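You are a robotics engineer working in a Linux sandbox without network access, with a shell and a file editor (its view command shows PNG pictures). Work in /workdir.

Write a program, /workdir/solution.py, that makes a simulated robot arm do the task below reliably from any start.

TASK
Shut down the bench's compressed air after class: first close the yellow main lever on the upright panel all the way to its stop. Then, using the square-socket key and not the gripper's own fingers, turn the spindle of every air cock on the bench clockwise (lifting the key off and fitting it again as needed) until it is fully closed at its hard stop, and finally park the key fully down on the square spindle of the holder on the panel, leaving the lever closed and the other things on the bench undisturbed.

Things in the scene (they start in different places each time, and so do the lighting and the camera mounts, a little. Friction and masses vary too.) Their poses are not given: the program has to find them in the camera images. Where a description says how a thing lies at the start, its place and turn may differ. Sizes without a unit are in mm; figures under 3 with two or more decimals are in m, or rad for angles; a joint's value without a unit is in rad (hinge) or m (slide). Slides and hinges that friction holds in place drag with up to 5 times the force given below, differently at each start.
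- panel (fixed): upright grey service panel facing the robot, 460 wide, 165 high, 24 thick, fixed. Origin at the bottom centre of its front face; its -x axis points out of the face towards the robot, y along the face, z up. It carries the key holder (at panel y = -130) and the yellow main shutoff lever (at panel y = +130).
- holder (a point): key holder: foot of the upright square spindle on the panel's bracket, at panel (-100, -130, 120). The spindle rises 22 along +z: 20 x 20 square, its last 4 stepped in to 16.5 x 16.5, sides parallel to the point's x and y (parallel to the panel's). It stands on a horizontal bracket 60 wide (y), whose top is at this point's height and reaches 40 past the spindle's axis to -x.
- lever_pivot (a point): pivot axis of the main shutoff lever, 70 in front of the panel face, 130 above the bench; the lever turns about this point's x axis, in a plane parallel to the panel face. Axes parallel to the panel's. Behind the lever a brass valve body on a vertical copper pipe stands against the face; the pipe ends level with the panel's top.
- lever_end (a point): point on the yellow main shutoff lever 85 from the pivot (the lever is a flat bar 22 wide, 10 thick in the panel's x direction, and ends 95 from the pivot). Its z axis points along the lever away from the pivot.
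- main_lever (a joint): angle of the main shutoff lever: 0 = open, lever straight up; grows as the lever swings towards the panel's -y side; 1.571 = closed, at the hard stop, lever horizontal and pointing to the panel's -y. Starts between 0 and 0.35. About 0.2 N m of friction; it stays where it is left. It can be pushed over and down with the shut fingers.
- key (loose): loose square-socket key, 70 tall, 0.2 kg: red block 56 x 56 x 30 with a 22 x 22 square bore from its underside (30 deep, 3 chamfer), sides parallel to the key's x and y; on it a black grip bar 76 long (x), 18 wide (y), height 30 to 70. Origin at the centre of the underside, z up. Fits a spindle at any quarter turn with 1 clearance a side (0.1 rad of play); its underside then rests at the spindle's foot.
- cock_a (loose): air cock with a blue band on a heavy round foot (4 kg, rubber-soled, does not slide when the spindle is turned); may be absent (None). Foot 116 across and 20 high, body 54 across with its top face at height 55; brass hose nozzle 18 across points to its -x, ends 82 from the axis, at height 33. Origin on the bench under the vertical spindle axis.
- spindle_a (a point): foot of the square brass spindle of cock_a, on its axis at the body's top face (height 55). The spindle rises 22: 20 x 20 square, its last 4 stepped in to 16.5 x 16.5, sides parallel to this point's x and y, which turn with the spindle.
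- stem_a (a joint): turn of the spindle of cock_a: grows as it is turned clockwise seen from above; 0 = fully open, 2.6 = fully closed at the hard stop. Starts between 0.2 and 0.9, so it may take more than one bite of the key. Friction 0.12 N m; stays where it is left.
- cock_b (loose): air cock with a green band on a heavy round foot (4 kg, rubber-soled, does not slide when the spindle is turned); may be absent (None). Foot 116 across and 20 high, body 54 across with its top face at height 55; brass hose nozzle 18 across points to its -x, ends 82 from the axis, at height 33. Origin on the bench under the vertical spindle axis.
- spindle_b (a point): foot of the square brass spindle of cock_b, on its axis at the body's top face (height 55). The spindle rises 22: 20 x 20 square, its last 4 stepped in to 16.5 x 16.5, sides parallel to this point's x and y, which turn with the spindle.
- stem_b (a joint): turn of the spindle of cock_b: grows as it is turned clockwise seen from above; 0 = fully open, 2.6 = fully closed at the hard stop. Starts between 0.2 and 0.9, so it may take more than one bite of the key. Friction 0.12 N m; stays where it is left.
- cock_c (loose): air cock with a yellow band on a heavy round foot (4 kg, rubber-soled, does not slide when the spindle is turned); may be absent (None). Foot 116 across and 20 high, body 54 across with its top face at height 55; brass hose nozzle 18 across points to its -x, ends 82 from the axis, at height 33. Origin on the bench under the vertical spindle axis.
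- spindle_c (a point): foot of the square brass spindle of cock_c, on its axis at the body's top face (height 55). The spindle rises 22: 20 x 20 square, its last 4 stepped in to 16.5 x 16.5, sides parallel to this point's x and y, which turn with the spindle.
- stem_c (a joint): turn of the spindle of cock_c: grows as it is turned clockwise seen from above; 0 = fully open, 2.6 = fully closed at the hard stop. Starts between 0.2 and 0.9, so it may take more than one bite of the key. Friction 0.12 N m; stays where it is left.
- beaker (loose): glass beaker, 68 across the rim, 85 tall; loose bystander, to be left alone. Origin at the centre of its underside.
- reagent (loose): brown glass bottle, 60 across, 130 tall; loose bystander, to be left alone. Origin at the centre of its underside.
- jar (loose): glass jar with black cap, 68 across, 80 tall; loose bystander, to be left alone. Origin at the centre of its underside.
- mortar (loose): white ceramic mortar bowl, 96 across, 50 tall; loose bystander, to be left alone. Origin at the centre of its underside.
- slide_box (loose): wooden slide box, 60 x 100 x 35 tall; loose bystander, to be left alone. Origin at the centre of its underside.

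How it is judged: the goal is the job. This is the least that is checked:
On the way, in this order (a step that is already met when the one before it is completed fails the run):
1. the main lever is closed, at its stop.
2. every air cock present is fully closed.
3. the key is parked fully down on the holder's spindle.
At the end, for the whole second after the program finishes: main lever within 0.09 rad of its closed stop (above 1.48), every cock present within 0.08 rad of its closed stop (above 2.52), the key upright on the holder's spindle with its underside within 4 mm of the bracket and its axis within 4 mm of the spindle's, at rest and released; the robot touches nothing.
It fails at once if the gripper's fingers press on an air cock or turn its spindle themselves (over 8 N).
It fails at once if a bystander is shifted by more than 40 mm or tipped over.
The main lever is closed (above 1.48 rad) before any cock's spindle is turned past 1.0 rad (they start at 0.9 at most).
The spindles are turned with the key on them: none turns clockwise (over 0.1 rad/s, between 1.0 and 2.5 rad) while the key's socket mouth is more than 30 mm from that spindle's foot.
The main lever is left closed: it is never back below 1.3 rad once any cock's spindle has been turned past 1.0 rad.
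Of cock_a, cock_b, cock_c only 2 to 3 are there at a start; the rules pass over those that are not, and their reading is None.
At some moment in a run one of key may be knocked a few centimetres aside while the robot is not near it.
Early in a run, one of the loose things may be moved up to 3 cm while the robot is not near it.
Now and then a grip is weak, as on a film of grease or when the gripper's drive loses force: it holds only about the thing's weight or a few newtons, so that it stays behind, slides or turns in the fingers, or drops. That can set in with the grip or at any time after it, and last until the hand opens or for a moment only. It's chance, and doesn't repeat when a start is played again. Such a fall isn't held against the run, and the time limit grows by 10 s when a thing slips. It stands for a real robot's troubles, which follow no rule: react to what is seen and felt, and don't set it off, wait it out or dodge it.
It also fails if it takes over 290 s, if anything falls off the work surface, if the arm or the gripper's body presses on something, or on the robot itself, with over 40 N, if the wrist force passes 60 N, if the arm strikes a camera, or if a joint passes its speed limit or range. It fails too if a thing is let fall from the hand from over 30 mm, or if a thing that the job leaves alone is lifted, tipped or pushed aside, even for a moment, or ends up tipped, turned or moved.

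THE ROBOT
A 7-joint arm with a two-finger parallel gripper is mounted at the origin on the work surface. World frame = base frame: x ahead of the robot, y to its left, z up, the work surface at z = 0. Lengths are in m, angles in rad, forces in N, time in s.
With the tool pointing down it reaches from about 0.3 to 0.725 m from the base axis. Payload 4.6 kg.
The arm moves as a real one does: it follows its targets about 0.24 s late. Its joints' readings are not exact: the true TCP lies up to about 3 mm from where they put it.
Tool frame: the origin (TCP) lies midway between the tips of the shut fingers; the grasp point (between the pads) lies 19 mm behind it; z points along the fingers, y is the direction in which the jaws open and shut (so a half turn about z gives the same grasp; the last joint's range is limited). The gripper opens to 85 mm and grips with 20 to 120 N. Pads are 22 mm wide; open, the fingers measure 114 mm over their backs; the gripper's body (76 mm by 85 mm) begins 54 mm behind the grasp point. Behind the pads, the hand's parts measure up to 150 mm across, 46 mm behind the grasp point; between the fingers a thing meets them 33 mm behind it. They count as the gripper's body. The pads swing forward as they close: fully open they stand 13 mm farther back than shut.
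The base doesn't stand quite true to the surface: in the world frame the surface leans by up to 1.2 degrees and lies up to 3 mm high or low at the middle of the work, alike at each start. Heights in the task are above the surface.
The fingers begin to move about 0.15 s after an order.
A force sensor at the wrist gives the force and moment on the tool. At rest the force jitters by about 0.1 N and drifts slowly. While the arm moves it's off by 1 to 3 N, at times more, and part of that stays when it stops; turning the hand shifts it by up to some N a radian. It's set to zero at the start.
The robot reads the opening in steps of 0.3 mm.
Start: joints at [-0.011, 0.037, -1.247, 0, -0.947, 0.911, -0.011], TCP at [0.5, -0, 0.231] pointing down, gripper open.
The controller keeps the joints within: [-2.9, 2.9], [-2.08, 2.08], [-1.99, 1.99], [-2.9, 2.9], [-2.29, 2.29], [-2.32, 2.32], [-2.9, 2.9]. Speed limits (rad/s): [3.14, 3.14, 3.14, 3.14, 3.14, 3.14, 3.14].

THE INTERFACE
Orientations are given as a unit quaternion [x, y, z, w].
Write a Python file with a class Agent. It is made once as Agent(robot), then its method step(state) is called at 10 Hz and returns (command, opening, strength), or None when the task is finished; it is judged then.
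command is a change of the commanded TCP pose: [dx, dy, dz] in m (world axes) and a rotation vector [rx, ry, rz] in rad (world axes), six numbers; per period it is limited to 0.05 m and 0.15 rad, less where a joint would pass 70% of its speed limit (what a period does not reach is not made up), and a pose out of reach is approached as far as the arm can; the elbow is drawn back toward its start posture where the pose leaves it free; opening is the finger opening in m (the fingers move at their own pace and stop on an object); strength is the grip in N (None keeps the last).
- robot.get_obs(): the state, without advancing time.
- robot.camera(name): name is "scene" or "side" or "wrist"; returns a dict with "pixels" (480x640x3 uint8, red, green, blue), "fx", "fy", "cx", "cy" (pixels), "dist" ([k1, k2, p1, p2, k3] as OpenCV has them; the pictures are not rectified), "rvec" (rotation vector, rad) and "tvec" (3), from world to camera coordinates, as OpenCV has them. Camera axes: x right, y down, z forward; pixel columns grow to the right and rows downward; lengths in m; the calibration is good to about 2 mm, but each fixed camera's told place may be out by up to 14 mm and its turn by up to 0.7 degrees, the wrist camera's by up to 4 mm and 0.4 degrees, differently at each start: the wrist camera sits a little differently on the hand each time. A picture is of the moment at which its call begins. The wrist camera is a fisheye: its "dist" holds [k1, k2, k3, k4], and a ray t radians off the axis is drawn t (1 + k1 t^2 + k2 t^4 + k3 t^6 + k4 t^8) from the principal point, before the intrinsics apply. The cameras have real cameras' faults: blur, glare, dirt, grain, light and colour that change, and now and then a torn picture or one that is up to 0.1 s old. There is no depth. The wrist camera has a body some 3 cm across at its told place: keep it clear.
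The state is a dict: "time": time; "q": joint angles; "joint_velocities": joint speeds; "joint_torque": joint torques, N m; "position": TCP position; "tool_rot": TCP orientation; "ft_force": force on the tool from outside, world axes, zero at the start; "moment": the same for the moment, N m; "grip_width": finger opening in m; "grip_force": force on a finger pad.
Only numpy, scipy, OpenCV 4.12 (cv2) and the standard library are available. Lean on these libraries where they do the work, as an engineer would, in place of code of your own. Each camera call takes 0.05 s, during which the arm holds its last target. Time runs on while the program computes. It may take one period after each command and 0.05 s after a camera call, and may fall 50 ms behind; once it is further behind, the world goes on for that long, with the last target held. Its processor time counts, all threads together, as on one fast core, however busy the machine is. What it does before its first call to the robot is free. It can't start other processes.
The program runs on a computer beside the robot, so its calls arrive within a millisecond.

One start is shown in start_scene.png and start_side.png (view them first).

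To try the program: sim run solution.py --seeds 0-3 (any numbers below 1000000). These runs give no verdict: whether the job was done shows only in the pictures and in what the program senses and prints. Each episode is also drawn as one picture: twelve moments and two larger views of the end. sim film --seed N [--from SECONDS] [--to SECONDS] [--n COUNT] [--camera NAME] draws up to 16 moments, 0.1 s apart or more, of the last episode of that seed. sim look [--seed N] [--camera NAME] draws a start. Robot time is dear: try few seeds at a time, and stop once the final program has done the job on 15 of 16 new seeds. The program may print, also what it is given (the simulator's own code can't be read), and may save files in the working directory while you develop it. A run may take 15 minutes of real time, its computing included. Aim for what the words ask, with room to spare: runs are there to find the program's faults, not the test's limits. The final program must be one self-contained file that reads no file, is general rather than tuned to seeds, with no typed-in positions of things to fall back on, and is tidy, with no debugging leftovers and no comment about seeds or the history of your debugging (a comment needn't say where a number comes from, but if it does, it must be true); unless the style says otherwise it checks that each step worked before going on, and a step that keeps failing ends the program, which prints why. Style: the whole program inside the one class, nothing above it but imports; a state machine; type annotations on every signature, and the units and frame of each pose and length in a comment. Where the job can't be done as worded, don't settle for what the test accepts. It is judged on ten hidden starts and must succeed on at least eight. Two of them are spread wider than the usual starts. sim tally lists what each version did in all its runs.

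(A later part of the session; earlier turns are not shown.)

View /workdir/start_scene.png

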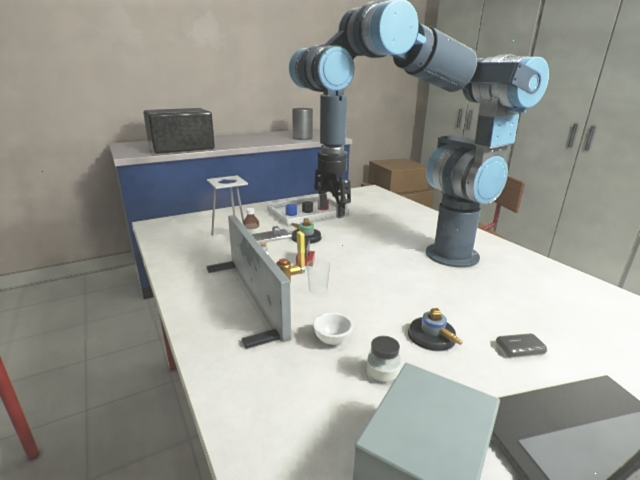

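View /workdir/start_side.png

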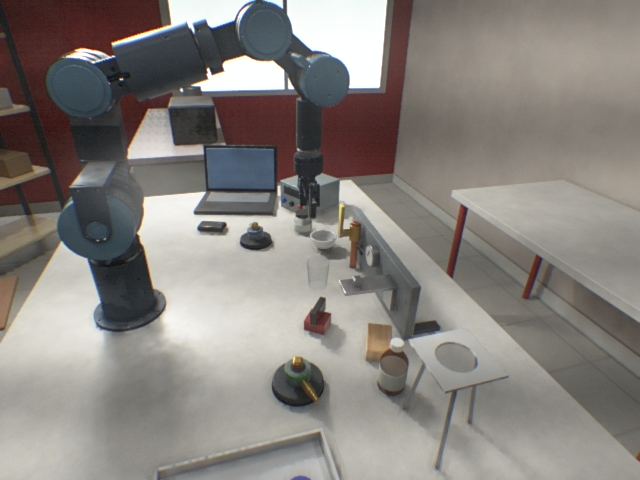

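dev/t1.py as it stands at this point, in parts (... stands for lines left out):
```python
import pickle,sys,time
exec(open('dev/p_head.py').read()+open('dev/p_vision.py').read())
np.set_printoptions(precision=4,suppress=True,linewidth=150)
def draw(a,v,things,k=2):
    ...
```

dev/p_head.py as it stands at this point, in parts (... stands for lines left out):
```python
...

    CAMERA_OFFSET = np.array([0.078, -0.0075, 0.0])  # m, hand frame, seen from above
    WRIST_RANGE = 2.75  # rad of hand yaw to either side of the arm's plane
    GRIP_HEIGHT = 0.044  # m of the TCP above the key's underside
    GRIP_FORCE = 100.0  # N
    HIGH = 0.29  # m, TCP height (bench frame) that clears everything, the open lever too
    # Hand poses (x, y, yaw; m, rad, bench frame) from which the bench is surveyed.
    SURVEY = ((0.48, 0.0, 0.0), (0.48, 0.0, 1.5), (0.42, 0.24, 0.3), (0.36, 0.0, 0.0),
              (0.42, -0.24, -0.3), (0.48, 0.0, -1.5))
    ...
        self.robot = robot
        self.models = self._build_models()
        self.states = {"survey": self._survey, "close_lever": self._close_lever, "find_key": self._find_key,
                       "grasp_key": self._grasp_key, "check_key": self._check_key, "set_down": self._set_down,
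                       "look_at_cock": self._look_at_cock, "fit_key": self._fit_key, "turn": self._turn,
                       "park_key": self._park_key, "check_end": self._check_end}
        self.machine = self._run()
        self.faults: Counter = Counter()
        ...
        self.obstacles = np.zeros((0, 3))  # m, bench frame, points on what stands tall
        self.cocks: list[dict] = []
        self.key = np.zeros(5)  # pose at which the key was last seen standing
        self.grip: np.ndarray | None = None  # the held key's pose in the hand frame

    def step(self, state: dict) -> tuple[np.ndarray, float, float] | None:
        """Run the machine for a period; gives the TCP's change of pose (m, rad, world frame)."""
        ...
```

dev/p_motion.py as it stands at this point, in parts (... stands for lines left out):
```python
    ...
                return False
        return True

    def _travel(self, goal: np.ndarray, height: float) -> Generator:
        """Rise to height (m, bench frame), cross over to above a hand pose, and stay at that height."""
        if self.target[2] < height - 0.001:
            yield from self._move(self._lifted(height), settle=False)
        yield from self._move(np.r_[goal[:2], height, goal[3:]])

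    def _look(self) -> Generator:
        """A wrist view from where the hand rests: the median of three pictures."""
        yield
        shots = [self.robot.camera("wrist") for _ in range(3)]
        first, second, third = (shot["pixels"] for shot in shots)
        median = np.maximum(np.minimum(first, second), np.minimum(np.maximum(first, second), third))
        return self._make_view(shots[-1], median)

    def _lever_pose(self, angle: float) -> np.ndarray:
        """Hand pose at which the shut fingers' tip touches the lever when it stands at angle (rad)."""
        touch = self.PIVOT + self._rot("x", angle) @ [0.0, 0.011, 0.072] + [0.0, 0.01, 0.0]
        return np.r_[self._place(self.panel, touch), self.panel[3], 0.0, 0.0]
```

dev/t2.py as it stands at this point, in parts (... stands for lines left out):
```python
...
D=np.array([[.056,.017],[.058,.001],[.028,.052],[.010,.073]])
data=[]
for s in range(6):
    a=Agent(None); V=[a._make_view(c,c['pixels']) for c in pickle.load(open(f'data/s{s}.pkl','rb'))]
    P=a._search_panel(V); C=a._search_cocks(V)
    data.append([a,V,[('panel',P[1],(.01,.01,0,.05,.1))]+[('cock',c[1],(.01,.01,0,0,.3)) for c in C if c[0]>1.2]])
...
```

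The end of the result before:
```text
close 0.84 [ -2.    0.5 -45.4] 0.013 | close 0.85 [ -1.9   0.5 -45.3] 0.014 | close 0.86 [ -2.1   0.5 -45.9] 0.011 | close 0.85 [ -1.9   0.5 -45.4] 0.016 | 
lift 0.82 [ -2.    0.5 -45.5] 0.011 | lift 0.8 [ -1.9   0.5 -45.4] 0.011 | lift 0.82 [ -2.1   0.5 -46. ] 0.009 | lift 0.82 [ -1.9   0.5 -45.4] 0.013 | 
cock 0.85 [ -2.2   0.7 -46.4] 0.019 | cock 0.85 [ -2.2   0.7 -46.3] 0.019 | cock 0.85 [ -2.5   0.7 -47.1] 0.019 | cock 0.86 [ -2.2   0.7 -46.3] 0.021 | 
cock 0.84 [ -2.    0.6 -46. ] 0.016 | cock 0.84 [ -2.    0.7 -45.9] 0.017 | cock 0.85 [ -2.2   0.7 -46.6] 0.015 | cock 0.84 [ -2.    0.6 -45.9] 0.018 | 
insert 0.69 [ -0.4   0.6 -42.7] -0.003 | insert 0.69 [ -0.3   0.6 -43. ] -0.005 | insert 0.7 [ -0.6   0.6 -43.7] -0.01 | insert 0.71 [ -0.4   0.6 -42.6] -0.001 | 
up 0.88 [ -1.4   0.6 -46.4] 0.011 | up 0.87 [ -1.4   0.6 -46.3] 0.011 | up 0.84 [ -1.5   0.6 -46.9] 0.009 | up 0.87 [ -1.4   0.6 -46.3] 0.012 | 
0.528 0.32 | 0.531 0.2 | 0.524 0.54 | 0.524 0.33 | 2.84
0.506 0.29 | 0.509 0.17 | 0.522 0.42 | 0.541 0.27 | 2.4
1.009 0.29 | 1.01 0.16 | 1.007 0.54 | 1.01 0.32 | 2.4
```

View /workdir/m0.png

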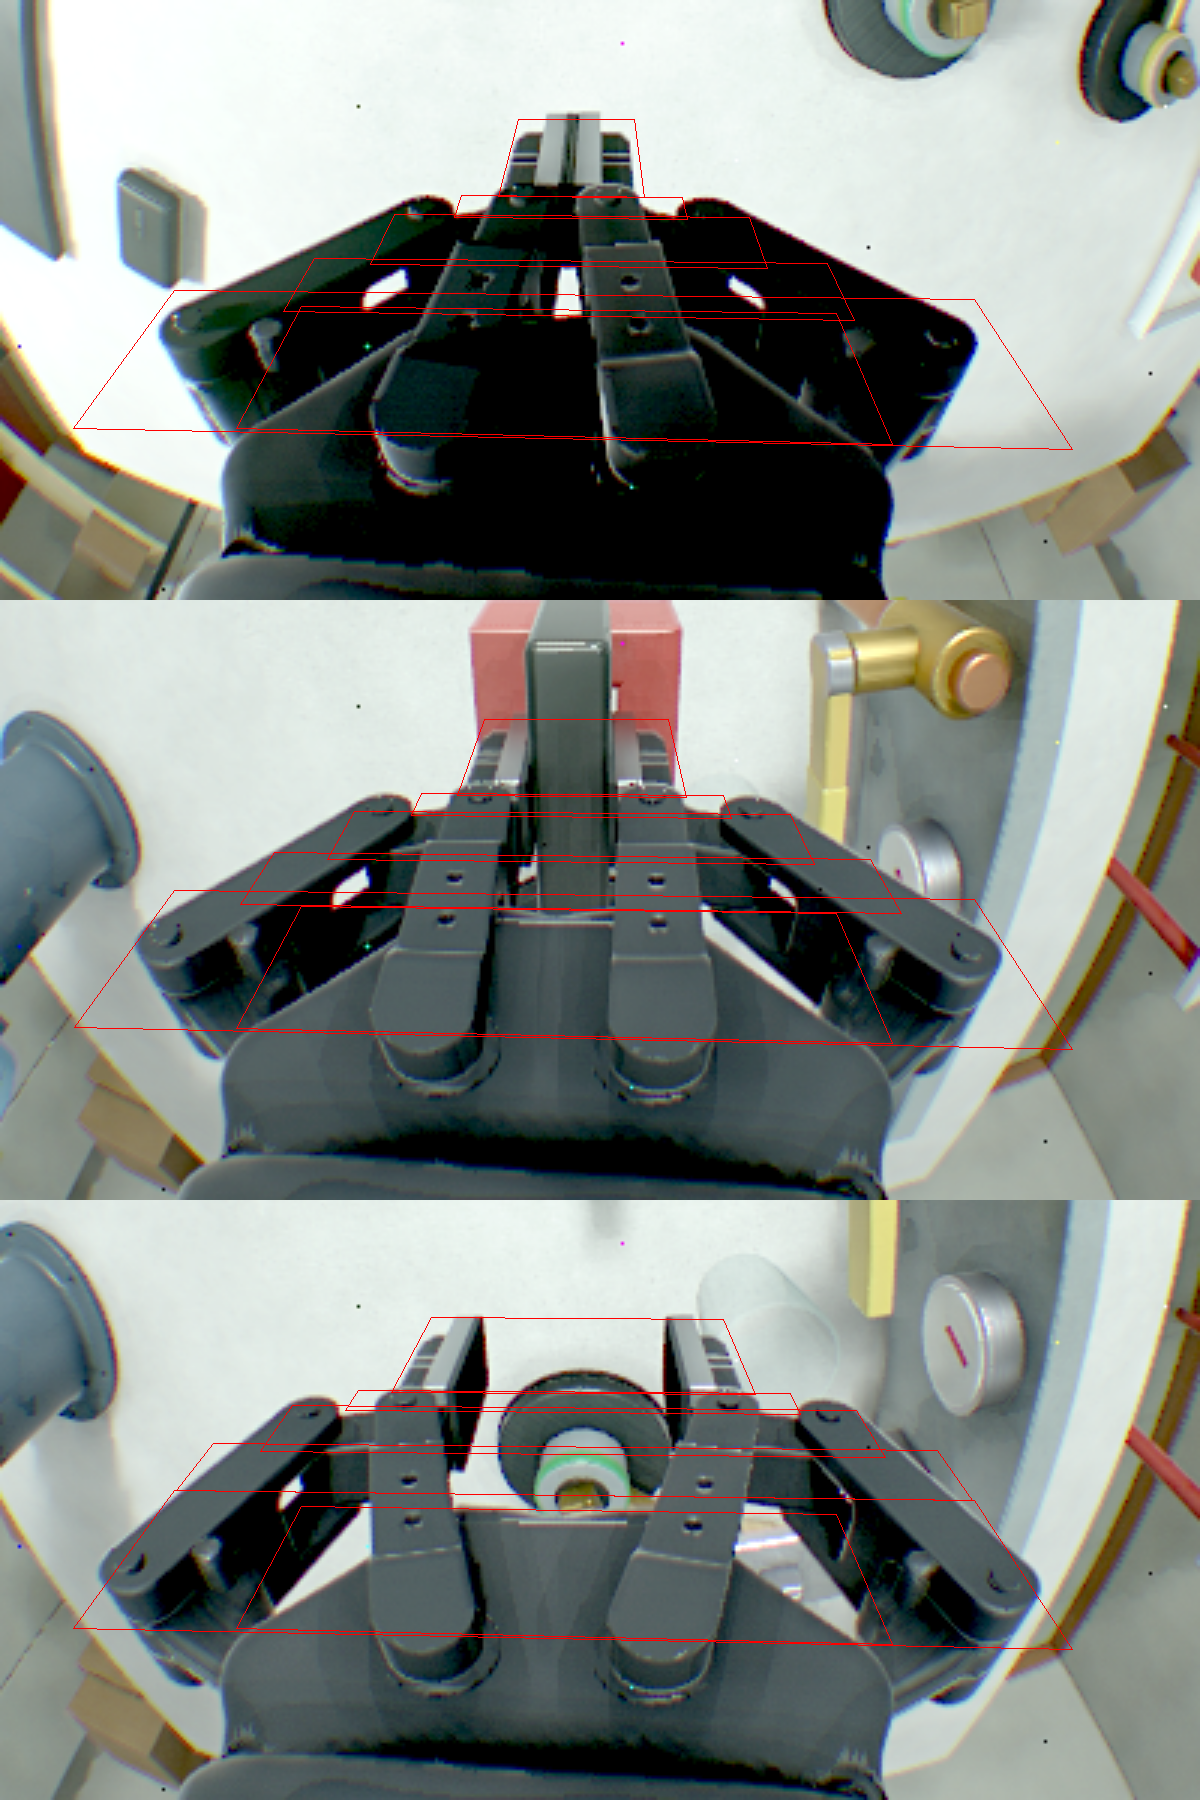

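```bash
cd /workdir; python3 - <<'E'
s=open('dev/p_head.py').read()
s=s.replace('''"grasp_key": self._grasp_key, "check_key": self._check_key, "set_down": self._set_down,
                       "look_at_cock": self._look_at_cock, "fit_key": self._fit_key, "turn": self._turn,
                       "park_key": self._park_key, "check_end": self._check_end}''','''"grasp_key": self._grasp_key, "set_down": self._set_down, "choose": self._choose,
                       "look_at_cock": self._look_at_cock, "fit_key": self._fit_key, "turn": self._turn,
                       "park_key": self._park_key, "check_end": self._check_end}''')
s=s.replace('''        self.grip: np.ndarray | None = None  # the held key's pose in the hand frame
''','''        self.grip = np.zeros(3)  # m, from the TCP to the held key's origin, along the key's axes
        self.grip_seen = np.zeros(4)  # the same and the key's pitch (rad), as seen when it was grasped
        self.cock: dict = {}  # the one being worked on
        self.bite: tuple[float, float] = (0.0, 0.0)  # hand yaws (rad) at which it starts and must end
''')
s=s.replace("GRIP_HEIGHT = 0.044","GRIP_HEIGHT = 0.046")
s=s.replace('''    # Hand poses (x, y, yaw''','''    LOW = 0.19  # m, TCP height that clears everything once the lever is closed
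    CARRY = 0.225  # m, the same with the key in the hand
    # Hand poses (x, y, yaw''')
open('dev/p_head.py','w').write(s)

s=open('dev/p_vision.py').read()
s=s.replace('''            weight = self._sample(view["usable"], pixels) * (ray[..., 2] ** 2 / (ray ** 2).sum(2)) ** 2
''','''            weight = self._sample(view["usable"], pixels) * (ray[..., 2] ** 2 / (ray ** 2).sum(2)) ** 2
            if height < self.BRACKET[4]:
                weight = weight * ~self._behind_panel(points, self._eye(view))
''')
s=s.replace('''            start, ray = ((edges[:, 0] - pose[:3]) @ turn - shift) @ rot, rays @ turn @ rot + 1e-9
            for box in (self.KEY_BLOCK, self.KEY_BAR):
                cuts = (np.reshape(box, (3, 2)) - start[..., None]) / ray[..., None]
                enter, leave = cuts.min(2).max(1), cuts.max(2).min(1)
                seen &= leave < np.maximum(enter, 0.0) + 0.005
        return seen
''','''            start, ray = ((edges[:, 0] - pose[:3]) @ turn - shift) @ rot, rays @ turn @ rot + 1e-9
            for box in (self.KEY_BLOCK, self.KEY_BAR):
                cuts = (np.reshape(box, (3, 2)) - start[..., None]) / ray[..., None]
                enter, leave = cuts.min(2).max(1), cuts.max(2).min(1)
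                seen &= leave < np.maximum(enter, 0.0) + 0.005
        if kind in ("cock", "key"):
            seen &= ~self._behind_panel(edges[:, 0], eye)
        return seen
''')
s=s.replace('''    def _colour(self''','''    def _behind_panel(self, points: np.ndarray, eye: np.ndarray) -> np.ndarray:
        """Which bench-frame points (m) the panel or its bracket hides from an eye (m) above them."""
        rot = self._rot("z", self.panel[3])
        local, eye = (points - self.panel[:3]) @ rot, (eye - self.panel[:3]) @ rot
        x0, x1, y0, y1, underside, top = self.BRACKET
        crossing = local + (eye - local) * ((top - local[..., 2]) / (eye[2] - local[..., 2]))[..., None]
        under = ((local[..., 2] < underside) & (crossing[..., 0] > x0 - 0.003) & (crossing[..., 0] < x1)
                 & (crossing[..., 1] > y0 - 0.003) & (crossing[..., 1] < y1 + 0.003))
        return under | ((local[..., 0] > -0.01) & (abs(local[..., 1]) < self.SLAB[3]))

    def _colour(self''')
s=s.replace('''        return self._peaks(*self._correlate(layers, np.zeros(1)), 0.76, 5)
''','''        return self._peaks(*self._correlate(layers, np.zeros(1)), 0.76, 6)

    def _search_bottle(self, views: list[dict]) -> tuple[float, np.ndarray]:
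        """Score and rough pose of the tall bystander: a white cap on a brown shoulder."""
        cap, shoulder = self._top_maps(views, 0.126), self._top_maps(views, 0.09)
        circle = np.exp(2j * np.pi * np.arange(64) / 64)
        layers = [(cap["slope"], 0.015 * circle, -circle, 1), (shoulder["slope"], 0.03 * circle, circle, 1),
                  (shoulder["red"], 0.024 * circle, 1.0, 0), (shoulder["red"], 0.004 * circle, -0.5, 0)]
        return self._peaks(*self._correlate(layers, np.zeros(1)), 0.8, 1)[0]
''')
s=s.replace('''        rows, cols = np.indices(self.MAP_SHAPE) * self.CELL
        points = np.dstack([rows + self.MAP_ORIGIN.real, cols + self.MAP_ORIGIN.imag, np.full(rows.shape, height)])
''','''        places = self._map_places()
        points = np.dstack([places.real, places.imag, np.full(self.MAP_SHAPE, height)])
''')
s=s.replace('''        rows, cols = np.indices(self.MAP_SHAPE)
        places = self.MAP_ORIGIN + (rows + 1j * cols) * self.CELL
''','''        places = self._map_places()
''')
s=s.replace('''    def _top_maps(self''','''    def _map_places(self) -> np.ndarray:
        """Bench x + iy (m) of every map cell."""
        rows, cols = np.indices(self.MAP_SHAPE)
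        return self.MAP_ORIGIN + (rows + 1j * cols) * self.CELL

    def _top_maps(self''')
s=s.replace('''        tip = self._box_edges((-0.00825, 0.00825, -0.00825, 0.00825, 0.018, 0.022), 0.004, True)
''','')
s=s.replace("usable[272:]","usable[268:]")
s+='''
    def _spindle_yaw(self, view: dict, cock: np.ndarray) -> float:
        """Yaw (rad, bench frame, up to quarter turns) of a spindle: bright brass corners on a dark ground."""
        angles = np.arange(64) * 2 * np.pi / 64
        rings = np.array([np.c_[radius * np.cos(angles), radius * np.sin(angles), np.full(64, 0.073)]
                          for radius in (0.010, 0.011, 0.012, 0.013)])
        brass = self._sample(view["image"], self._project(view, rings + cock[:3])) @ [1.0, 0.3, -0.9]
        return float(np.angle((brass * np.exp(4j * angles)).sum()) / 4 - np.pi / 4)

    def _held_key(self, view: dict) -> tuple[float, np.ndarray]:
        """Support, and the held key's place from the TCP (m, along the key's axes) and pitch (rad)."""
        hand = self._measured()
        guess = np.r_[self._place(hand, self.grip), hand[3], 0.0]
        support, pose = self._fit([view], [("key", guess, (0.005, 0.005, 0.005, 0, 0.1))], (6, 4, 3, 2, 2))[0]
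        return support, np.r_[(pose[:3] - hand[:3]) @ self._rot("z", hand[3]), pose[4]]
'''
open('dev/p_vision.py','w').write(s)

s=open('dev/p_motion.py').read()
a=s.index("    def _travel"); b=s.index("    def _look(")
s=s[:a]+'''    def _travel(self, goal: np.ndarray, height: float) -> Generator:
        """Rise to height (m, bench frame), cross over to above a hand pose, and stay at that height."""
        above = np.r_[goal[:2], height, goal[3:]]
        risen = self.target[2] > height - 0.001 or (yield from self._move(self._lifted(height), settle=False))
        if not (risen and (yield from self._move(above))):
            raise RuntimeError("the hand met something where the way should be free")
        if np.linalg.norm((self._measured() - above)[:4]) > 0.008:  # a joint limit held the arm back
            self._resync()
            yield from self._move(above, 0.1)

    def _follow(self, poses: list[np.ndarray], speed: float) -> Generator:
        """Move through hand poses at speed (m/s); gives False on a bump."""
        for pose in poses:
            if not np.allclose(pose, self.target, atol=0.0005) and not (yield from self._move(pose, speed)):
                return False
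        return True

    def _comply(self) -> None:
        """Let the target give way sideways to the contact force."""
        force = self._force()[:2]
        excess = max(np.linalg.norm(force) - 1.5, 0.0)
        self.target[:2] += force / (excess + 1.5) * min(excess * 4e-5, 0.0004)

    def _lower(self, floor: float, slow_from: float) -> Generator:
        """Lower the held key until it rests on something (True) or the TCP is at floor (m, bench frame)."""
        heights = []
        while self.target[2] > floor and self._holding():
            height = self._measured()[2]
            self.target[2] -= 0.0006 if self.target[2] > slow_from else 0.00035
            self._comply()
            if self._force()[2] > 4.0:
                self.target[2] = max(self.target[2], height - 0.0005)
                heights.append(height)
            if len(heights) >= 7 and heights[-7] - height < 0.0003:
                return True
            yield
        return False

    def _slide_on(self, seat: float) -> Generator:
        """From just above a spindle, work the key down to its foot at height seat (m, bench frame)."""
        seated = seat - self.grip[2]
        self._zero_force()
        for _ in range(3):
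            if not (yield from self._lower(seated - 0.006, seated + 0.003)):
                return False
            stuck_at = self._measured()[2]
            if stuck_at < seated + 0.0045:
                return True
            yaw = self.target[3]
            for period in range(32):  # it stands on an edge: twist and circle until it drops
                phase = 2 * np.pi * period / 16
                self.target[3] = yaw + 0.16 * np.sin(phase)
                self.target[:2] += 0.00003 * period * np.array([np.cos(0.7 * phase), np.sin(0.7 * phase)])
                self.target[2] += np.clip((self._force()[2] - 6.0) * 2e-5, -0.0003, 0.0005)
                self._comply()
                yield
                if self._measured()[2] < stuck_at - 0.002:
                    break
            self.target[3] = self._measured()[3]
        return False

    def _draw_off(self, height: float) -> Generator:
        """Raise the TCP to height (m, bench frame), giving way to the spindle and easing off if it binds."""
        for _ in range(60):
            if self.target[2] >= height:
                break
            if self._force()[2] > -15.0:
                self.target[2] = min(self.target[2] + 0.002, height)
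            self.target[3] += np.clip(self._torque() * 0.02, -0.005, 0.005)
            self._comply()
            yield
        yield from self._wait(4)

    def _holding(self) -> bool:
        """Whether the fingers stand as they do on the key's bar."""
        return 0.012 < self.obs["grip_width"] < 0.022

    def _yaw_range(self, place: np.ndarray, spread: float) -> tuple[float, float]:
        """Hand yaws (rad) within spread of the arm's plane when it reaches to place (m, bench frame)."""
        heading = float(np.arctan2(place[1], place[0]))
        return heading - spread, heading + spread

    def _look_from_above(self, place: np.ndarray, height: float, yaw: float) -> Generator:
        """A view with the camera over place (m, bench frame), the TCP at height (m), and about yaw (rad)."""
        yaw = np.clip(yaw, *self._yaw_range(place, 1.2))
        hand = np.r_[place[:3] - self._rot("z", yaw) @ self.CAMERA_OFFSET, yaw, 0.0, 0.0]
        yield from self._travel(hand, height)
        return (yield from self._look())

    def _sweep(self) -> Generator:
        """Views from all the survey's poses."""
        views = []
        for x, y, yaw in self.SURVEY:
            yield from self._travel(np.array([x, y, 0.0, yaw, 0.0, 0.0]), self.HIGH)
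            views.append((yield from self._look()))
        return views

'''+s[b:]
s=s.replace('''        return np.r_[self._place(self.panel, touch), self.panel[3], 0.0, 0.0]
''','''        far = np.linalg.norm(self._place(self.panel, self.PIVOT)[:2]) - 0.66
        return np.r_[self._place(self.panel, touch), self.panel[3], -np.clip(3.0 * far, 0.0, 0.25), 0.0]

    def _hand_at(self, place: np.ndarray, height: float, yaw: float) -> np.ndarray:
        """Hand pose that holds the key over place (m, bench frame), its underside at height (m), at yaw (rad)."""
        return np.r_[np.r_[place[:2], height] - self._rot("z", yaw) @ self.grip, yaw, 0.0, 0.0]
''')
open('dev/p_motion.py','w').write(s)

s=open('dev/p_ctrl.py').read()
s=s[:s.index("    def _survey")]+'''    def _survey(self) -> Generator:
        """Look over the bench, calibrate the wrist camera, and find the panel, the cocks and the key."""
        self.views = yield from self._sweep()
        self.panel = self._search_panel(self.views)
        found = self._search_cocks(self.views)
        things = [("panel", self.panel, (0.01, 0.01, 0, 0.05, 0.1))]
        things += [("cock", pose, (0.01, 0.01, 0, 0, 0.3)) for score, pose in found if score > 1.2]
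        support, self.panel = self._fit(self.views, things, (5, 4, 3, 2, 2, 2), calibrate=True)[0]
        self._resync()
        self.cocks = []
        for score, pose in found:
            fit, pose = self._fit(self.views, [("cock", pose, (0.01, 0.01, 0, 0, 0.3))], (4, 3, 2))[0]
            if 0.35 < fit < 0.6 and score > 0.6:
                fit, pose, _ = yield from self._measure_cock(pose, self.HIGH, self.target[3])
            if fit >= 0.6 and all(np.linalg.norm(pose[:2] - cock["pose"][:2]) > 0.1 for cock in self.cocks):
                self.cocks.append({"pose": np.r_[pose[:4], 0.55], "status": "open", "stops": 0})
        if support < 0.5 or not 2 <= len(self.cocks) <= 3:
            self._fault("the survey did not show the panel and two or three cocks")
            return "survey"
        self.key = self._search_key(self.views[2:], 0.0)[1]
        self._map_obstacles()
        return "close_lever"

    def _close_lever(self) -> Generator:
        """Push the lever over and down with the shut fingers until its stop is felt, then look at it."""
        self.opening = 0.0
        angle, drag = self.panel[4] - 0.25, [0.0]
        yield from self._travel(self._lever_pose(angle), self.HIGH - 0.03)
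        if (yield from self._move(self._lever_pose(angle), 0.08)):
            self._zero_force()
            while angle < 1.72:
                push = np.linalg.norm(self._force())
                if 1.25 < angle < 1.44:
                    drag.append(push)
                if push > (np.median(drag) + 8.0 if angle >= 1.44 else 35.0):
                    break
                angle += 0.045 if angle < 1.36 else 0.012 if angle < 1.48 else 0.005
                self.target = self._lever_pose(angle)
                yield
        yield from self._move(self._lifted(self.target[2] + 0.04), settle=False)
        front = self._place(self.panel, self.PIVOT + [-0.06, -0.05, 0.0])
        view = yield from self._look_from_above(front, self.LOW if angle > 1.48 else self.HIGH, self.panel[3])
        self.panel[4] = self._lever_angle([view], self.panel)
        self.panel[4] = self._fit([view], [("panel", self.panel, (0, 0, 0, 0, 0.1))], (3, 2))[0][1][4]
        if not (1.48 < angle < 1.72 and self.panel[4] > 1.46):
            self._fault("the lever did not reach its stop")
            return "close_lever"
        return "find_key"

    def _find_key(self) -> Generator:
        """Measure the key where it was last known to be; if it is not there, search the whole bench."""
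        self.opening = 0.04
        support, key = yield from self._measure_key(self.key)
        if support > 0.55:
            self.key = key
            return "grasp_key"
        self._fault("the key is not standing where it was expected")
        views = yield from self._sweep()
        self.key = self._locate_key(views, (0.0, self.SEAT, self.HOLDER[2]))[1]
        return "find_key"

    def _grasp_key(self) -> Generator:
        """Take the key by its bar and lift it; a skew grasp only serves to move it into the open."""
        plan = self._plan_grasp()
        if plan is None:
            raise RuntimeError("the hand cannot get at the key without hitting something")
        self.opening = plan["opening"]
        yield from self._travel(plan["way_in"][0], max(self.LOW, plan["way_in"][0][2]))
        reached = yield from self._follow(plan["way_in"][:-1], 0.1 if plan["plain"] else 0.05)
        view = yield from self._look()
        support, key = self._fit([view], [("key", self.key, (0.01, 0.01, 0, 0.1, 0))], (4, 3, 2))[0]
        still = support > 0.45 and np.linalg.norm(key[:2] - self.key[:2]) < 0.005
        if not (reached and still and (yield from self._move(plan["way_in"][-1], 0.03))):
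            yield from self._follow(plan["way_in"][-2::-1], 0.08)
            self._fault("the key moved, or the way to it was not free")
            return "find_key"
        self._zero_force()
        self.opening, self.grip = 0.0, plan["grip"]
        for _ in range(9):
            self._comply()
            yield
        self.grip_seen = self._held_key((yield from self._look()))[1]
        yield from self._draw_off(plan["way_out"][0][2])
        yield from self._follow(plan["way_out"], 0.12 if plan["plain"] else 0.05)
        if not plan["plain"] and self._holding():
            return "set_down"
        return self._grip_trouble((yield from self._look())) or "choose"

    def _grip_trouble(self, view: dict) -> str | None:
        """The state that mends the grip, if the key is not in the hand as it was grasped."""
        if self.obs["grip_width"] < 0.012:
            self._fault("the key left the hand")
            return "find_key"
        support, seen = self._held_key(view)
        if self._holding() and support > 0.45 and (abs(seen - self.grip_seen) < [0.003, 0.003, 0.005, 0.06]).all():
            return None
        self._fault("the key shifted in the fingers")
        self.grip[2] = min(self.grip[2], seen[2]) if support > 0.45 else -0.07
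        return "set_down"

    def _set_down(self) -> Generator:
        """Stand the key on a free part of the bench and let go, so that it can be grasped afresh."""
        place = self._free_place()
        yaw = np.clip(self.target[3], *self._yaw_range(place, 2.0))
        hand = self._hand_at(place, 0.01, yaw)
        hand[4] = self.target[4]
        yield from self._travel(hand, self.CARRY)
        if self.obs["grip_width"] > 0.012 and (yield from self._move(hand, 0.08)):
            self._zero_force()
            yield from self._lower(0.036, 0.0)
        if self.obs["grip_width"] > 0.012:
            self.key = np.r_[place[:2], 0.0, yaw, 0.0]
        self.opening = 0.045
        yield from self._wait(7)
        return "find_key"

    def _choose(self) -> Generator:
        """Go on with the nearest cock that is still open, or park the key when there is none."""
        yield
        waiting = [cock for cock in self.cocks if cock["status"] == "open"]
        if not waiting:
            return "park_key"
        self.cock = waiting[np.argmin([np.linalg.norm(cock["pose"][:2] - self.target[:2]) for cock in waiting])]
        return "look_at_cock"

    def _look_at_cock(self) -> Generator:
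        """Measure the cock and its spindle; note it as closed, or plan the next bite."""
        cock = self.cock
        yaw = self.target[3] if cock["stops"] else self._yaw_range(cock["pose"], 1.2)[1]
        support, pose, view = yield from self._measure_cock(cock["pose"], self.CARRY, yaw)
        if support > 0.5:
            cock["pose"] = pose
        if cock["stops"] >= 2 or (cock["stops"] and support > 0.5 and pose[4] > self.STEM_STOP - 0.09):
            cock["status"] = "closed"
            self.faults.clear()
        trouble = self._grip_trouble(view)
        if trouble or cock["status"] == "closed":
            return trouble or "choose"
        self.bite = self._plan_bite(cock["pose"])
        if self.bite is None:
            cock["status"] = "blocked"
            return "choose"
        if support <= 0.5:
            self._fault("a cock is not clearly seen")
            return "look_at_cock"
        return "fit_key"

    def _fit_key(self) -> Generator:
        """Bring the key over the spindle and work it down to the spindle's foot."""
        hover = self._hand_at(self.cock["pose"], self.SEAT + self.SPINDLE + 0.003, self.bite[0])
        way = self._way_up(hover, 0.018, self.grip)[1][::-1]
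        yield from self._travel(way[0], self.CARRY)
        near = hover + [0, 0, 0.012, 0, 0, 0]
        steps = ([near], [hover]) if np.allclose(way[1], hover) else ([], way[1:])
        if (yield from self._follow(steps[0], 0.1)) and (yield from self._follow(steps[1], 0.025)):
            if (yield from self._slide_on(self.SEAT)):
                return "turn"
        yield from self._leave_cock()
        self._fault("the key did not go onto the spindle")
        return "set_down" if self.faults["the key did not go onto the spindle"] == 2 else "look_at_cock"

    def _turn(self) -> Generator:
        """Turn clockwise until the hard stop is felt or the bite ends, then take the key off."""
        cock, start = self.cock, self._measured()[3]
        stop_yaw = start - (self.STEM_STOP - cock["pose"][4]) - self.PLAY
        self.target[2] = self._measured()[2] + 0.0015
        yield from self._wait(3)
        drag, stopped, rest = [], False, 0
        while rest < 5 and self._holding() and np.linalg.norm(self._force()) < 25.0:
            if self._torque() > (np.median(drag) + 0.45 if len(drag) > 6 else 1.1):
                stopped = True
                break
            if start - self._measured()[3] > 2.5 * self.PLAY:
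                drag.append(self._torque())
            fast = self.target[3] > stop_yaw + 0.2
            self.target[3] = max(self.target[3] - (0.06 if fast else 0.015), self.bite[1])
            self.target[2] += np.clip(self._force()[2] * 1e-5, -0.0001, 0.0002) * (abs(self._force()[2]) > 3.0)
            self._comply()
            rest += self.target[3] <= self.bite[1]
            yield
        end = self._measured()[3]
        cock["stops"] += stopped and abs(end - stop_yaw) < 0.3
        cock["pose"][4] = min(cock["pose"][4] + max(start - end - self.PLAY, 0.0), self.STEM_STOP)
        self.target[3] = end + self.PLAY + max(self._torque(), 0.0) * 0.05
        for _ in range(7):
            self._comply()
            yield
        if not self._holding():
            self._fault("the grip gave way while turning")
            self.key, self.opening = np.r_[cock["pose"][:2], self.SEAT, end, 0.0], 0.04
            yield from self._wait(7)
            yield from self._move(self._lifted(self.LOW), 0.05)
            return "find_key"
        if start - end < 2 * self.PLAY and not cock["stops"]:
            self._fault("the spindle did not turn")
        yield from self._leave_cock()
        return "look_at_cock"

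    def _leave_cock(self) -> Generator:
        """Draw the key off the spindle and up, around whatever stands close."""
        self.key = np.r_[self.cock["pose"][:2], self.SEAT, self.target[3], 0.0]
        yield from self._draw_off(self.SEAT + self.SPINDLE + 0.003 - self.grip[2])
        way = self._way_up(self.target.copy(), 0.018, self.grip)[1]
        yield from self._follow(way[:-1], 0.025)
        yield from self._move(way[-1], 0.12, settle=False)

    def _park_key(self) -> Generator:
        """Measure the holder, work the key down onto its spindle, and let go."""
        holder = np.r_[self._place(self.panel, self.HOLDER), self.panel[3], 0.0]
        yaw = holder[3] + self.QUARTER * np.clip(round((self.target[3] - holder[3]) / self.QUARTER), -1, 1)
        view = yield from self._look_from_above(holder, self.CARRY, yaw)
        trouble = self._grip_trouble(view)
        if trouble:
            return trouble
        support, seen = self._fit([view], [("holder", holder, (0.002, 0.002, 0, 0.004, 0))], (3, 2, 2))[0]
        holder = seen if support > 0.4 else holder
        hover = self._hand_at(holder, holder[2] + self.SPINDLE + 0.005, yaw)
        yield from self._travel(hover, self.CARRY)
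        self.key = np.r_[holder[:3], yaw, 0.0]
        if (yield from self._move(hover, 0.03)) and (yield from self._slide_on(holder[2])):
            self.target[2] = self._measured()[2] + 0.0003
            yield from self._wait(3)
            self.opening = 0.045
            yield from self._wait(7)
            yield from self._move(self._lifted(self.CARRY), 0.06)
            return "check_end"
        yield from self._draw_off(hover[2])
        self._fault("the key did not go onto the holder")
        return "set_down" if self.faults["the key did not go onto the holder"] == 2 else "park_key"

    def _check_end(self) -> Generator:
        """See that the key sits on the holder, and say so if a cock had to be left open."""
        support, key = yield from self._measure_key(self.key)
        if support < 0.5 or np.linalg.norm(key[:3] - self.key[:3]) > 0.006:
            self._fault("the key is not seen sitting on the holder")
            return "find_key"
        for cock in self.cocks:
            if cock["status"] != "closed":
                raise RuntimeError(f"the cock at {cock['pose'][:2].round(3)} m is still open: it stands "
                                   "so close to the panel's fittings that the key cannot turn it")
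        return "done"

    # ------------------------------------------------------------------ measuring

    def _measure_cock(self, near: np.ndarray, height: float, yaw: float) -> Generator:
        """Look at a cock from above (TCP height in m, yaw in rad); gives support, its pose, and the view."""
        for _ in range(2):
            view = yield from self._look_from_above(near, height, yaw)
            support, pose = self._fit([view], [("cock", near, (0.01, 0.01, 0, 0, 0))], (4, 3, 2, 2))[0]
            if support > 0.65:
                break
            moved = [found for _, found in self._search_cocks([view]) if np.linalg.norm(found[:2] - near[:2]) < 0.06]
            if not moved:
                break
            near = np.r_[moved[0][:2], near[2:]]
        pose[3] = self._nozzle_yaw([view], pose)
        pose[4] += self._wrap(pose[3] - self._spindle_yaw(view, pose) - pose[4], self.QUARTER)
        support, pose = self._fit([view], [("cock", pose, (0.002, 0.002, 0, 0, 0))], (2, 1.5))[0]
        return support, pose, view

    def _measure_key(self, near: np.ndarray) -> Generator:
        """Look at the key from two places about a pose; gives support and its pose."""
        height = self.LOW if near[2] < 0.1 else self.CARRY
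        aside = self._place(np.r_[near[:3], self.panel[3]], np.array([-0.08, 0.0, 0.0]))
        views = [(yield from self._look_from_above(aside, height, self.target[3])),
                 (yield from self._look_from_above(near, height, self.target[3]))]
        return self._locate_key(views, (0.0, near[2]) if near[2] > 0.01 else (0.0,))

    def _locate_key(self, views: list[dict], heights: tuple) -> tuple[float, np.ndarray]:
        """Support and pose of the key, standing at about one of the heights (m above the bench)."""
        fits = [self._fit(views, [("key", self._search_key(views, height)[1], (0.01, 0.01, 0.005, 0.1, 0))],
                          (6, 4, 3, 2, 2))[0] for height in heights]
        support, key = fits[np.argmax([fit[0] for fit in fits])]
        level = min(heights, key=abs) if abs(key[2]) < 0.006 else key[2]
        for level in heights:
            if abs(key[2] - level) < 0.004:
                return self._fit(views[-1:], [("key", np.r_[key[:2], level, key[3:]], (0.005, 0.005, 0, 0.1, 0))], (2, 2))[0]
        return support, key

    # ------------------------------------------------------------------ clearance planning

    def _map_obstacles(self) -> None:
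        """Sample what stands tall: the panel with its fittings, the lever being closed, and the bottle."""
        clouds = []
        for box in (self.SLAB, self.BRACKET, *self.FITTINGS):
            limits = np.reshape(box, (3, 2))
            axes = [np.linspace(low, high, int(np.ceil((high - low) / 0.006)) + 1) for low, high in limits]
            points = np.stack(np.meshgrid(*axes), -1).reshape(-1, 3)
            surface = np.isclose(points[..., None], limits).any((1, 2)) & (points[:, 2] > 0.05)
            clouds.append(self._place(self.panel, points[surface]))
        score, bottle = self._search_bottle(self.views)
        if score > 0.7:
            for radius, height in ((0.03, 0.075), (0.03, 0.09), (0.022, 0.105), (0.015, 0.118), (0.015, 0.13)):
                clouds.append(self._rim_edges(radius, height, 24, 1.0)[:, 0] + bottle[:3])
        self.obstacles = np.concatenate(clouds)

    @staticmethod
    def _hand_boxes(opening: float) -> list[tuple]:
        """Boxes (m, hand frame) around the fingers, their linkage, the body and the camera."""
        half = opening / 2
        steps = ((0.011, half + 0.0145, 0.0, 0.039), (0.012, half + 0.035, 0.039, 0.05),
                 (0.012, min(half + 0.045, 0.075), 0.05, 0.06), (0.012, min(half + 0.055, 0.075), 0.06, 0.07),
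                 (0.012, 0.063 + half * 0.28, 0.07, 0.11), (0.0195, half + 0.02, 0.046, 0.075),
                 (0.038, 0.0425, 0.073, 0.3))
        return [(-x, x, -y, y, z0, z1) for x, y, z0, z1 in steps] + [(0.03, 0.1, -0.03, 0.02, 0.122, 0.17)]

    def _clearance(self, hand: np.ndarray, opening: float, grip: np.ndarray | None) -> float:
        """Gap (m, at most 0.02) between the obstacles and the hand at a pose, with the key if grip is given."""
        points = self.obstacles[np.linalg.norm(self.obstacles[:, :2] - hand[:2], axis=1) < 0.16] - hand[:3]
        bodies = [(points @ self._hand_rot(hand), self._hand_boxes(opening))]
        if grip is not None:
            bodies.append((points @ self._rot("z", hand[3]) - grip, [self.KEY_BLOCK, self.KEY_BAR]))
        gap = 0.02
        for local, boxes in bodies:
            limits = np.reshape(boxes, (-1, 3, 2))
            local = local[((local > limits[..., 0].min(0) - gap) & (local < limits[..., 1].max(0) + gap)).all(1)]
            outside = np.maximum(limits[..., 0] - local[:, None], local[:, None] - limits[..., 1])
            distance = np.linalg.norm(np.maximum(outside, 0.0), axis=2) + np.minimum(outside.max(2), 0.0)
            gap = distance.min(initial=gap)
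        return float(gap)

    def _way_up(self, hand: np.ndarray, opening: float, grip: np.ndarray | None) -> tuple[float, list[np.ndarray]]:
        """Gap (m) and hand poses of the best way from a pose to carrying height: aside if need be, then up."""
        best: tuple[float, list[np.ndarray]] = (-np.inf, [])
        asides = [0j] + [length * np.exp(0.25j * np.pi * eighth + 1j * self.panel[3])
                         for length in (0.012, 0.025, 0.045) for eighth in range(8)]
        for aside in asides:
            corner = hand + [aside.real, aside.imag, 0, 0, 0, 0]
            top = np.r_[corner[:2], max(self.CARRY, hand[2]), corner[3:]]
            gap = 0.02
            for pose in np.r_[np.linspace(corner, top, 14), np.linspace(hand, corner, 4)]:
                gap = min(gap, self._clearance(pose, opening, grip))
                if gap < best[0] + 0.001:
                    break
            else:
                best = gap, [hand, corner, top]
            if best[0] > min(0.006, self._clearance(hand, opening, grip) - 0.001):
                break
        return best

    def _plan_grasp(self) -> dict | None:
        """The plainest grasp of the key that has room, with the ways in and out.

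        Close to an obstacle the hand may hold the bar higher or off its middle, lean about the
        jaws' axis, or come twisted against the bar, which the closing fingers then turn into line.
        """
        options = []
        for flip, twist, along, height, pitch in product(
                (-2, -1, 0, 1, 2), (0, 0.3, -0.3, 0.55, -0.55, 0.8, -0.8), (0, 0.013, -0.013, 0.025, -0.025),
                (self.GRIP_HEIGHT, 0.054), (0, 0.2, -0.2, 0.4, -0.4, 0.6, -0.6)):
            yaw = self.key[3] + flip * np.pi + twist
            turned = abs(yaw - self._yaw_range(self.key, 0.0)[0])
            if turned < 2.4 and not (twist and abs(along) > 0.02):
                skew = abs(twist) + 20 * abs(along) + 20 * (height - self.GRIP_HEIGHT) + 1.5 * abs(pitch)
                options.append((skew + 0.01 * turned, skew, yaw, twist, along, height, pitch))
        for margin in (0.005, 0.002):
            for _, skew, yaw, twist, along, height, pitch in sorted(options):
                opening = 0.018 / np.cos(twist) + 0.022 * np.tan(abs(twist)) + (0.012 if skew else 0.016)
                hand = np.r_[self._place(self.key, np.array([along, 0.0, height])), yaw, pitch, 0.0]
                risen = hand + [0, 0, 0.076 - height + 0.011 * abs(pitch), 0, 0, 0]
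                grip = np.array([-along * np.sign(np.cos(yaw - self.key[3])), 0.0, -height])
                if any(self._clearance(pose, opening, None) < margin for pose in np.linspace(hand, risen, 3)):
                    continue
                gap_in, way_in = self._way_up(risen, opening, None)
                gap_out, way_out = self._way_up(hand + [0, 0, 0.025, 0, 0, 0], 0.018, grip)
                if min(gap_in, gap_out) >= margin:
                    return {"plain": not skew, "opening": opening, "grip": grip,
                            "way_in": way_in[::-1] + [hand], "way_out": way_out}
        return None

    def _plan_bite(self, cock: np.ndarray) -> tuple[float, float] | None:
        """Hand yaws (rad) at which to fit the key on a cock and beyond which not to turn it."""
        low, high = self._yaw_range(cock, self.WRIST_RANGE)
        yaws = np.arange(high, low, -0.03)
        gaps = np.array([self._clearance(self._hand_at(cock, self.SEAT, yaw), 0.018, self.grip) for yaw in yaws])
        needed = self.STEM_STOP - cock[4] + self.PLAY
        first = high - (high - (cock[3] - cock[4])) % self.QUARTER
        for margin in (0.005, 0.003, 0.001):
            windows, bites = ndimage.label(gaps > margin)[0], []
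            for start in np.arange(first, low, -self.QUARTER):
                window = windows[np.argmin(abs(yaws - start))]
                span = yaws[windows == window]
                end = max(span.min(), start - needed - 0.3)
                hover = self._hand_at(cock, self.SEAT + self.SPINDLE + 0.003, start)
                finishes = start - end > needed + 0.06
                repeats = np.ptp(span) > self.QUARTER + self.PLAY and start - end > 3 * self.PLAY
                if window and (finishes or repeats) and self._way_up(hover, 0.018, self.grip)[0] > 0.0:
                    bites.append((min(start - end, needed + 0.29), -abs(start - self.target[3]), start, end))
            if bites:
                return max(bites)[2:]
        return None

    def _free_place(self) -> np.ndarray:
        """A place (m, bench frame) near the hand with nothing but bare bench around it in the survey."""
        clutter = np.maximum(*(abs(self._top_maps(self.views, height)["edge"]) for height in (0.01, 0.07)))
        clutter = ndimage.maximum_filter(ndimage.gaussian_filter(clutter, 2.0), round(0.16 / self.CELL))
        places = self._map_places()
        cost = clutter + 0.3 * abs(places - complex(*self.target[:2])) + 1.0 * abs(abs(places) - 0.33)
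        cost[(abs(places) < 0.33) | (abs(np.angle(places)) > 0.8)] = np.inf
        place = places.flat[np.argmin(cost)]
        return np.array([place.real, place.imag, 0.0])

'''
s=s.replace("        level = min(heights, key=abs) if abs(key[2]) < 0.006 else key[2]\n","")
open('dev/p_ctrl.py','w').write(s)
E
cat > dev/tail.py <<'E'

import pickle,time
Base=Agent
class Agent(Base):
    def __init__(s,robot):
        super().__init__(robot); s.log=[]; s.shots=[]; s.tag=''; s.name='/workdir/data/r_%d.pkl'%(time.time()*1000%1e9)
        np.set_printoptions(precision=4,suppress=True,linewidth=200)
        def wrap(n,f):
            def g():
                s.tag=n; t=s.obs['time']; r=yield from f(); print('%.0f %s -> %s'%(t,n,r), s.note(n)); return r
            return g
        s.states={n:wrap(n,f) for n,f in s.states.items()}
    def note(s,n):
        if n=='survey': return '%s calib %s cocks %s'%(s.panel,s.calib,[((c['pose'][:3]-s.panel[:3])@s._rot('z',s.panel[3]))[:2].round(3).tolist() for c in s.cocks])
        if n=='close_lever': return '%.3f'%s.panel[4]
        if n in('find_key','check_end'): return '%s %s'%(s.key,s.mk)
        if n=='look_at_cock': return '%s sup %.2f stops %d bite %s held %s'%(s.cock['pose'],s.mc,s.cock['stops'],np.array(s.bite),s.hk)
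        if n=='grasp_key': return '%s %s'%(s.grip,s.grip_seen)
        L=[l for l in s.log if l[1]==n][-150:]
        if n in('fit_key','park_key'): return 'at %s off %s'%(s._measured()[2]+s.grip[2] if n=='fit_key' else '',(s.so*1000).round(1))
        if n=='turn': return 'peakM %.2f'%max(l[4][5] for l in L)
        return ''
    mk=mc=hk=0; so=np.zeros(4)
    def _slide_on(s,seat):
        a=s.target.copy(); r=yield from super()._slide_on(seat); m=s._measured(); s.so=np.r_[m[:2]-a[:2],m[2]+s.grip[2]-seat,m[3]-a[3]]; return r
    def _measure_key(s,n):
        s.mk=yield from super()._measure_key(n); s.mk=(round(float(s.mk[0]),2),s.mk[1]); return s.mk
    def _measure_cock(s,*a):
        r=yield from super()._measure_cock(*a); s.mc=r[0]; return r
    def _held_key(s,v):
        r=super()._held_key(v); s.hk=(round(float(r[0]),2),((r[1]-s.grip_seen)*1000).round(1)); return r
    def _make_view(s,shot,px):
        s.shots.append(dict(shot,pixels=px,obs=s.obs,hand=s._measured(),calib=s.calib.copy(),tag=s.tag,panel=s.panel)); return super()._make_view(shot,px)
    def step(s,st):
        try: r=super().step(st)
        except Exception:
            import traceback; print(traceback.format_exc()); r=None
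        s.log.append((st['time'],s.tag,s.target.copy(),s._measured(),np.r_[st['ft_force'],st['moment']],st['grip_width'],st['grip_force']))
        if r is None or st['time']>280:
            print(s.name); pickle.dump((s.shots,s.log),open(s.name,'wb')); return None
        return r
E
cat > dev/build.sh <<'E'
cd /workdir; cat dev/p_head.py dev/p_ctrl.py dev/p_motion.py dev/p_vision.py > solution.py; cat solution.py dev/tail.py > dev/run.py
E
sh dev/build.sh
cat > dev/t6.py <<'E'
import pickle,time
exec(open('solution.py').read())
np.set_printoptions(precision=4,suppress=True,linewidth=150)
for s in range(6):
    a=Agent(None); V=a.views=[a._make_view(c,c['pixels']) for c in pickle.load(open(f'data/s{s}.pkl','rb'))]
    a.panel=a._search_panel(V); print(s,a._search_bottle(V),a._free_place(),[round(c[0],2) for c in a._search_cocks(V)])
a._search_bottle=lambda v:(0,0)
a.panel=np.array([.65,0,0,0,1.57]); a._map_obstacles(); print(len(a.obstacles))
a.grip=np.array([0,0,-.046]); rng=np.random.default_rng(0)
for x,y in [(-215,5),(-165,-104),(-178,-87),(-169,-113),(-116,-62),(-116,105),(-116,169),(-98,4),(-119,102),(-115,11),(-70,-18),(-100,-85),(-100,-110),(-100,-130),(-95,80),(-130,-130)]:
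    out=[]
    for yaw in (0,.4,.8,1.2,1.57,2,2.4,2.8):
        a.key=np.array([.65+x/1000,y/1000,0,yaw,0]); t=time.process_time(); p=a._plan_grasp(); t=time.process_time()-t
        out.append(('--' if p is None else 'P' if p['plain'] else 'p%.1f/o%d'%(p['way_in'][-1][4],p['opening']*1000))+'(%.1fs)'%t)
    print('key',x,y,*out)
for x,y in [(-200,0),(-98,21),(-107,52),(-113,92),(-112,80),(-132,-62),(-181,-86),(-93,-53),(-147,-75),(-107,-74),(-100,-65),(-175,-130),(-121,27)]:
    out=[]
    for yaw in (0,.4,.8,1.2):
        t=time.process_time(); p=a._plan_bite(np.array([.65+x/1000,y/1000,0,yaw,.5])); t=time.process_time()-t
        out.append(('--' if p is None else '%.2f'%(p[0]-p[1]))+'(%.1fs)'%t)
    print('cock',x,y,*out)
E
OMP_NUM_THREADS=1 OPENBLAS_NUM_THREADS=1 python3 dev/t6.py
```

```text
0 (1.3124728202819824, array([ 0.584, -0.372,  0.   ,  0.   ,  0.   ])) [0.275 0.183 0.   ] [1.67, 1.56, 0.67, 0.6, 0.48, 0.47]
1 (1.2228959798812866, array([ 0.551, -0.363,  0.   ,  0.   ,  0.   ])) [ 0.239 -0.228  0.   ] [1.75, 1.7, 0.97, 0.73, 0.66, 0.63]
2 (1.4173378944396973, array([ 0.56 , -0.309,  0.   ,  0.   ,  0.   ])) [ 0.26  -0.204  0.   ] [1.67, 1.57, 0.73, 0.68, 0.52, 0.5]
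3 (1.411012887954712, array([ 0.632, -0.369,  0.   ,  0.   ,  0.   ])) [ 0.332 -0.003  0.   ] [1.76, 1.62, 1.58, 0.73, 0.55, 0.53]
4 (1.24478280544281, array([ 0.626, -0.339,  0.   ,  0.   ,  0.   ])) [0.326 0.06  0.   ] [1.76, 1.59, 0.81, 0.69, 0.65, 0.57]
5 (1.3246198892593384, array([ 0.572, -0.387,  0.   ,  0.   ,  0.   ])) [0.305 0.126 0.   ] [1.78, 1.7, 1.5, 0.84, 0.72, 0.61]
5794
key -215 5 P(0.0s) P(0.0s) P(0.0s) P(0.0s) P(0.0s) P(0.0s) P(0.0s) P(0.0s)
key -165 -104 p0.0/o30(0.1s) p-0.2/o30(0.1s) p0.0/o60(0.2s) p-0.4/o30(0.2s) p-0.4/o30(0.1s) p-0.4/o30(0.1s) p0.0/o30(0.1s) p0.0/o30(0.1s)
key -178 -87 p0.0/o30(0.0s) p-0.2/o30(0.0s) p0.0/o46(0.1s) p0.2/o30(0.1s) p0.0/o30(0.0s) p0.0/o30(0.0s) p0.0/o30(0.0s) p0.0/o30(0.0s)
key -169 -113 p0.0/o30(0.1s) p0.0/o30(0.1s) p-0.2/o30(0.1s) p-0.4/o60(0.3s) p-0.4/o30(0.2s) p0.0/o30(0.1s) p0.0/o30(0.1s) p-0.2/o30(0.1s)
key -116 -62 p-0.6/o30(0.3s) p-0.2/o60(0.2s) p0.0/o46(0.1s) p-0.2/o30(0.1s) p0.0/o30(0.1s) p0.0/o30(0.1s) p0.0/o30(0.1s) p-0.4/o30(0.1s)
key -116 105 p-0.2/o30(0.1s) p-0.2/o30(0.1s) p-0.2/o30(0.1s) p-0.4/o46(0.3s) p-0.6/o60(0.5s) p-0.4/o30(0.3s) p-0.2/o30(0.2s) p0.0/o30(0.1s)
key -116 169 p-0.2/o30(0.0s) p0.0/o30(0.0s) p-0.2/o30(0.1s) p0.2/o30(0.1s) p0.0/o30(0.0s) p0.0/o30(0.0s) P(0.0s) p-0.2/o30(0.0s)
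key -98 4 p0.0/o30(0.1s) p0.0/o30(0.1s) p0.0/o30(0.1s) p0.0/o30(0.1s) p0.0/o46(0.2s) p-0.2/o60(0.4s) p-0.4/o46(0.3s) p-0.2/o30(0.1s)
key -119 102 p-0.2/o30(0.0s) p-0.2/o30(0.1s) p-0.2/o30(0.1s) p-0.2/o60(0.2s) p-0.4/o60(0.5s) p-0.4/o30(0.2s) p-0.4/o30(0.1s) p0.0/o30(0.1s)
key -115 11 p0.0/o30(0.0s) P(0.0s) P(0.0s) p0.0/o30(0.0s) p0.0/o30(0.0s) p0.2/o30(0.1s) p-0.2/o30(0.1s) p-0.2/o30(0.0s)
key -70 -18 p0.0/o30(0.1s) p-0.2/o30(0.1s) p0.0/o30(0.1s) p-0.2/o46(0.2s) p-0.4/o46(0.7s) --(1.9s) p-0.4/o60(1.5s) p-0.4/o30(0.3s)
key -100 -85 --(1.1s) --(1.3s) p-0.4/o46(0.5s) p-0.2/o30(0.3s) p0.0/o30(0.2s) p0.0/o30(0.3s) p-0.4/o30(0.4s) p-0.4/o60(1.1s)
key -100 -110 --(1.2s) --(1.2s) --(1.4s) --(2.5s) --(6.1s) --(4.3s) --(2.1s) --(1.0s)
key -100 -130 --(1.1s) --(1.2s) --(1.4s) --(1.5s) --(3.0s) --(1.2s) --(1.1s) --(1.1s)
key -95 80 p-0.2/o30(0.2s) p-0.2/o30(0.2s) p-0.6/o30(0.4s) p-0.6/o60(0.8s) p-0.6/o60(1.7s) p-0.6/o60(0.8s) p-0.4/o60(0.6s) p-0.4/o30(0.3s)
key -130 -130 --(3.6s) --(2.9s) --(2.4s) --(1.0s) p0.6/o30(1.0s) --(0.9s) --(1.9s) --(3.1s)
cock -200 0 2.50(0.1s) 2.50(0.1s) 2.50(0.1s) 2.50(0.1s)
cock -98 21 --(0.2s) --(0.2s) --(0.2s) --(0.2s)
cock -107 52 --(0.2s) --(0.2s) --(0.2s) --(0.2s)
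cock -113 92 --(0.2s) --(0.2s) --(0.2s) --(0.2s)
cock -112 80 --(0.2s) --(0.2s) --(0.2s) --(0.2s)
cock -132 -62 0.38(0.2s) 0.66(0.2s) 1.06(0.1s) 1.46(0.2s)
cock -181 -86 1.08(0.1s) 1.48(0.1s) 1.88(0.1s) 2.28(0.1s)
cock -93 -53 2.50(0.3s) 2.50(0.3s) 2.50(0.3s) 2.50(0.3s)
cock -147 -75 --(0.1s) --(0.1s) --(0.1s) --(0.1s)
cock -107 -74 --(0.2s) --(0.2s) --(0.2s) --(0.2s)
cock -100 -65 0.32(0.2s) 0.72(0.2s) 1.12(0.2s) 1.52(0.2s)
cock -175 -130 --(0.1s) --(0.1s) --(0.1s) --(0.1s)
cock -121 27 1.90(0.2s) 0.73(0.2s) 1.13(0.2s) 1.53(0.2s)
```

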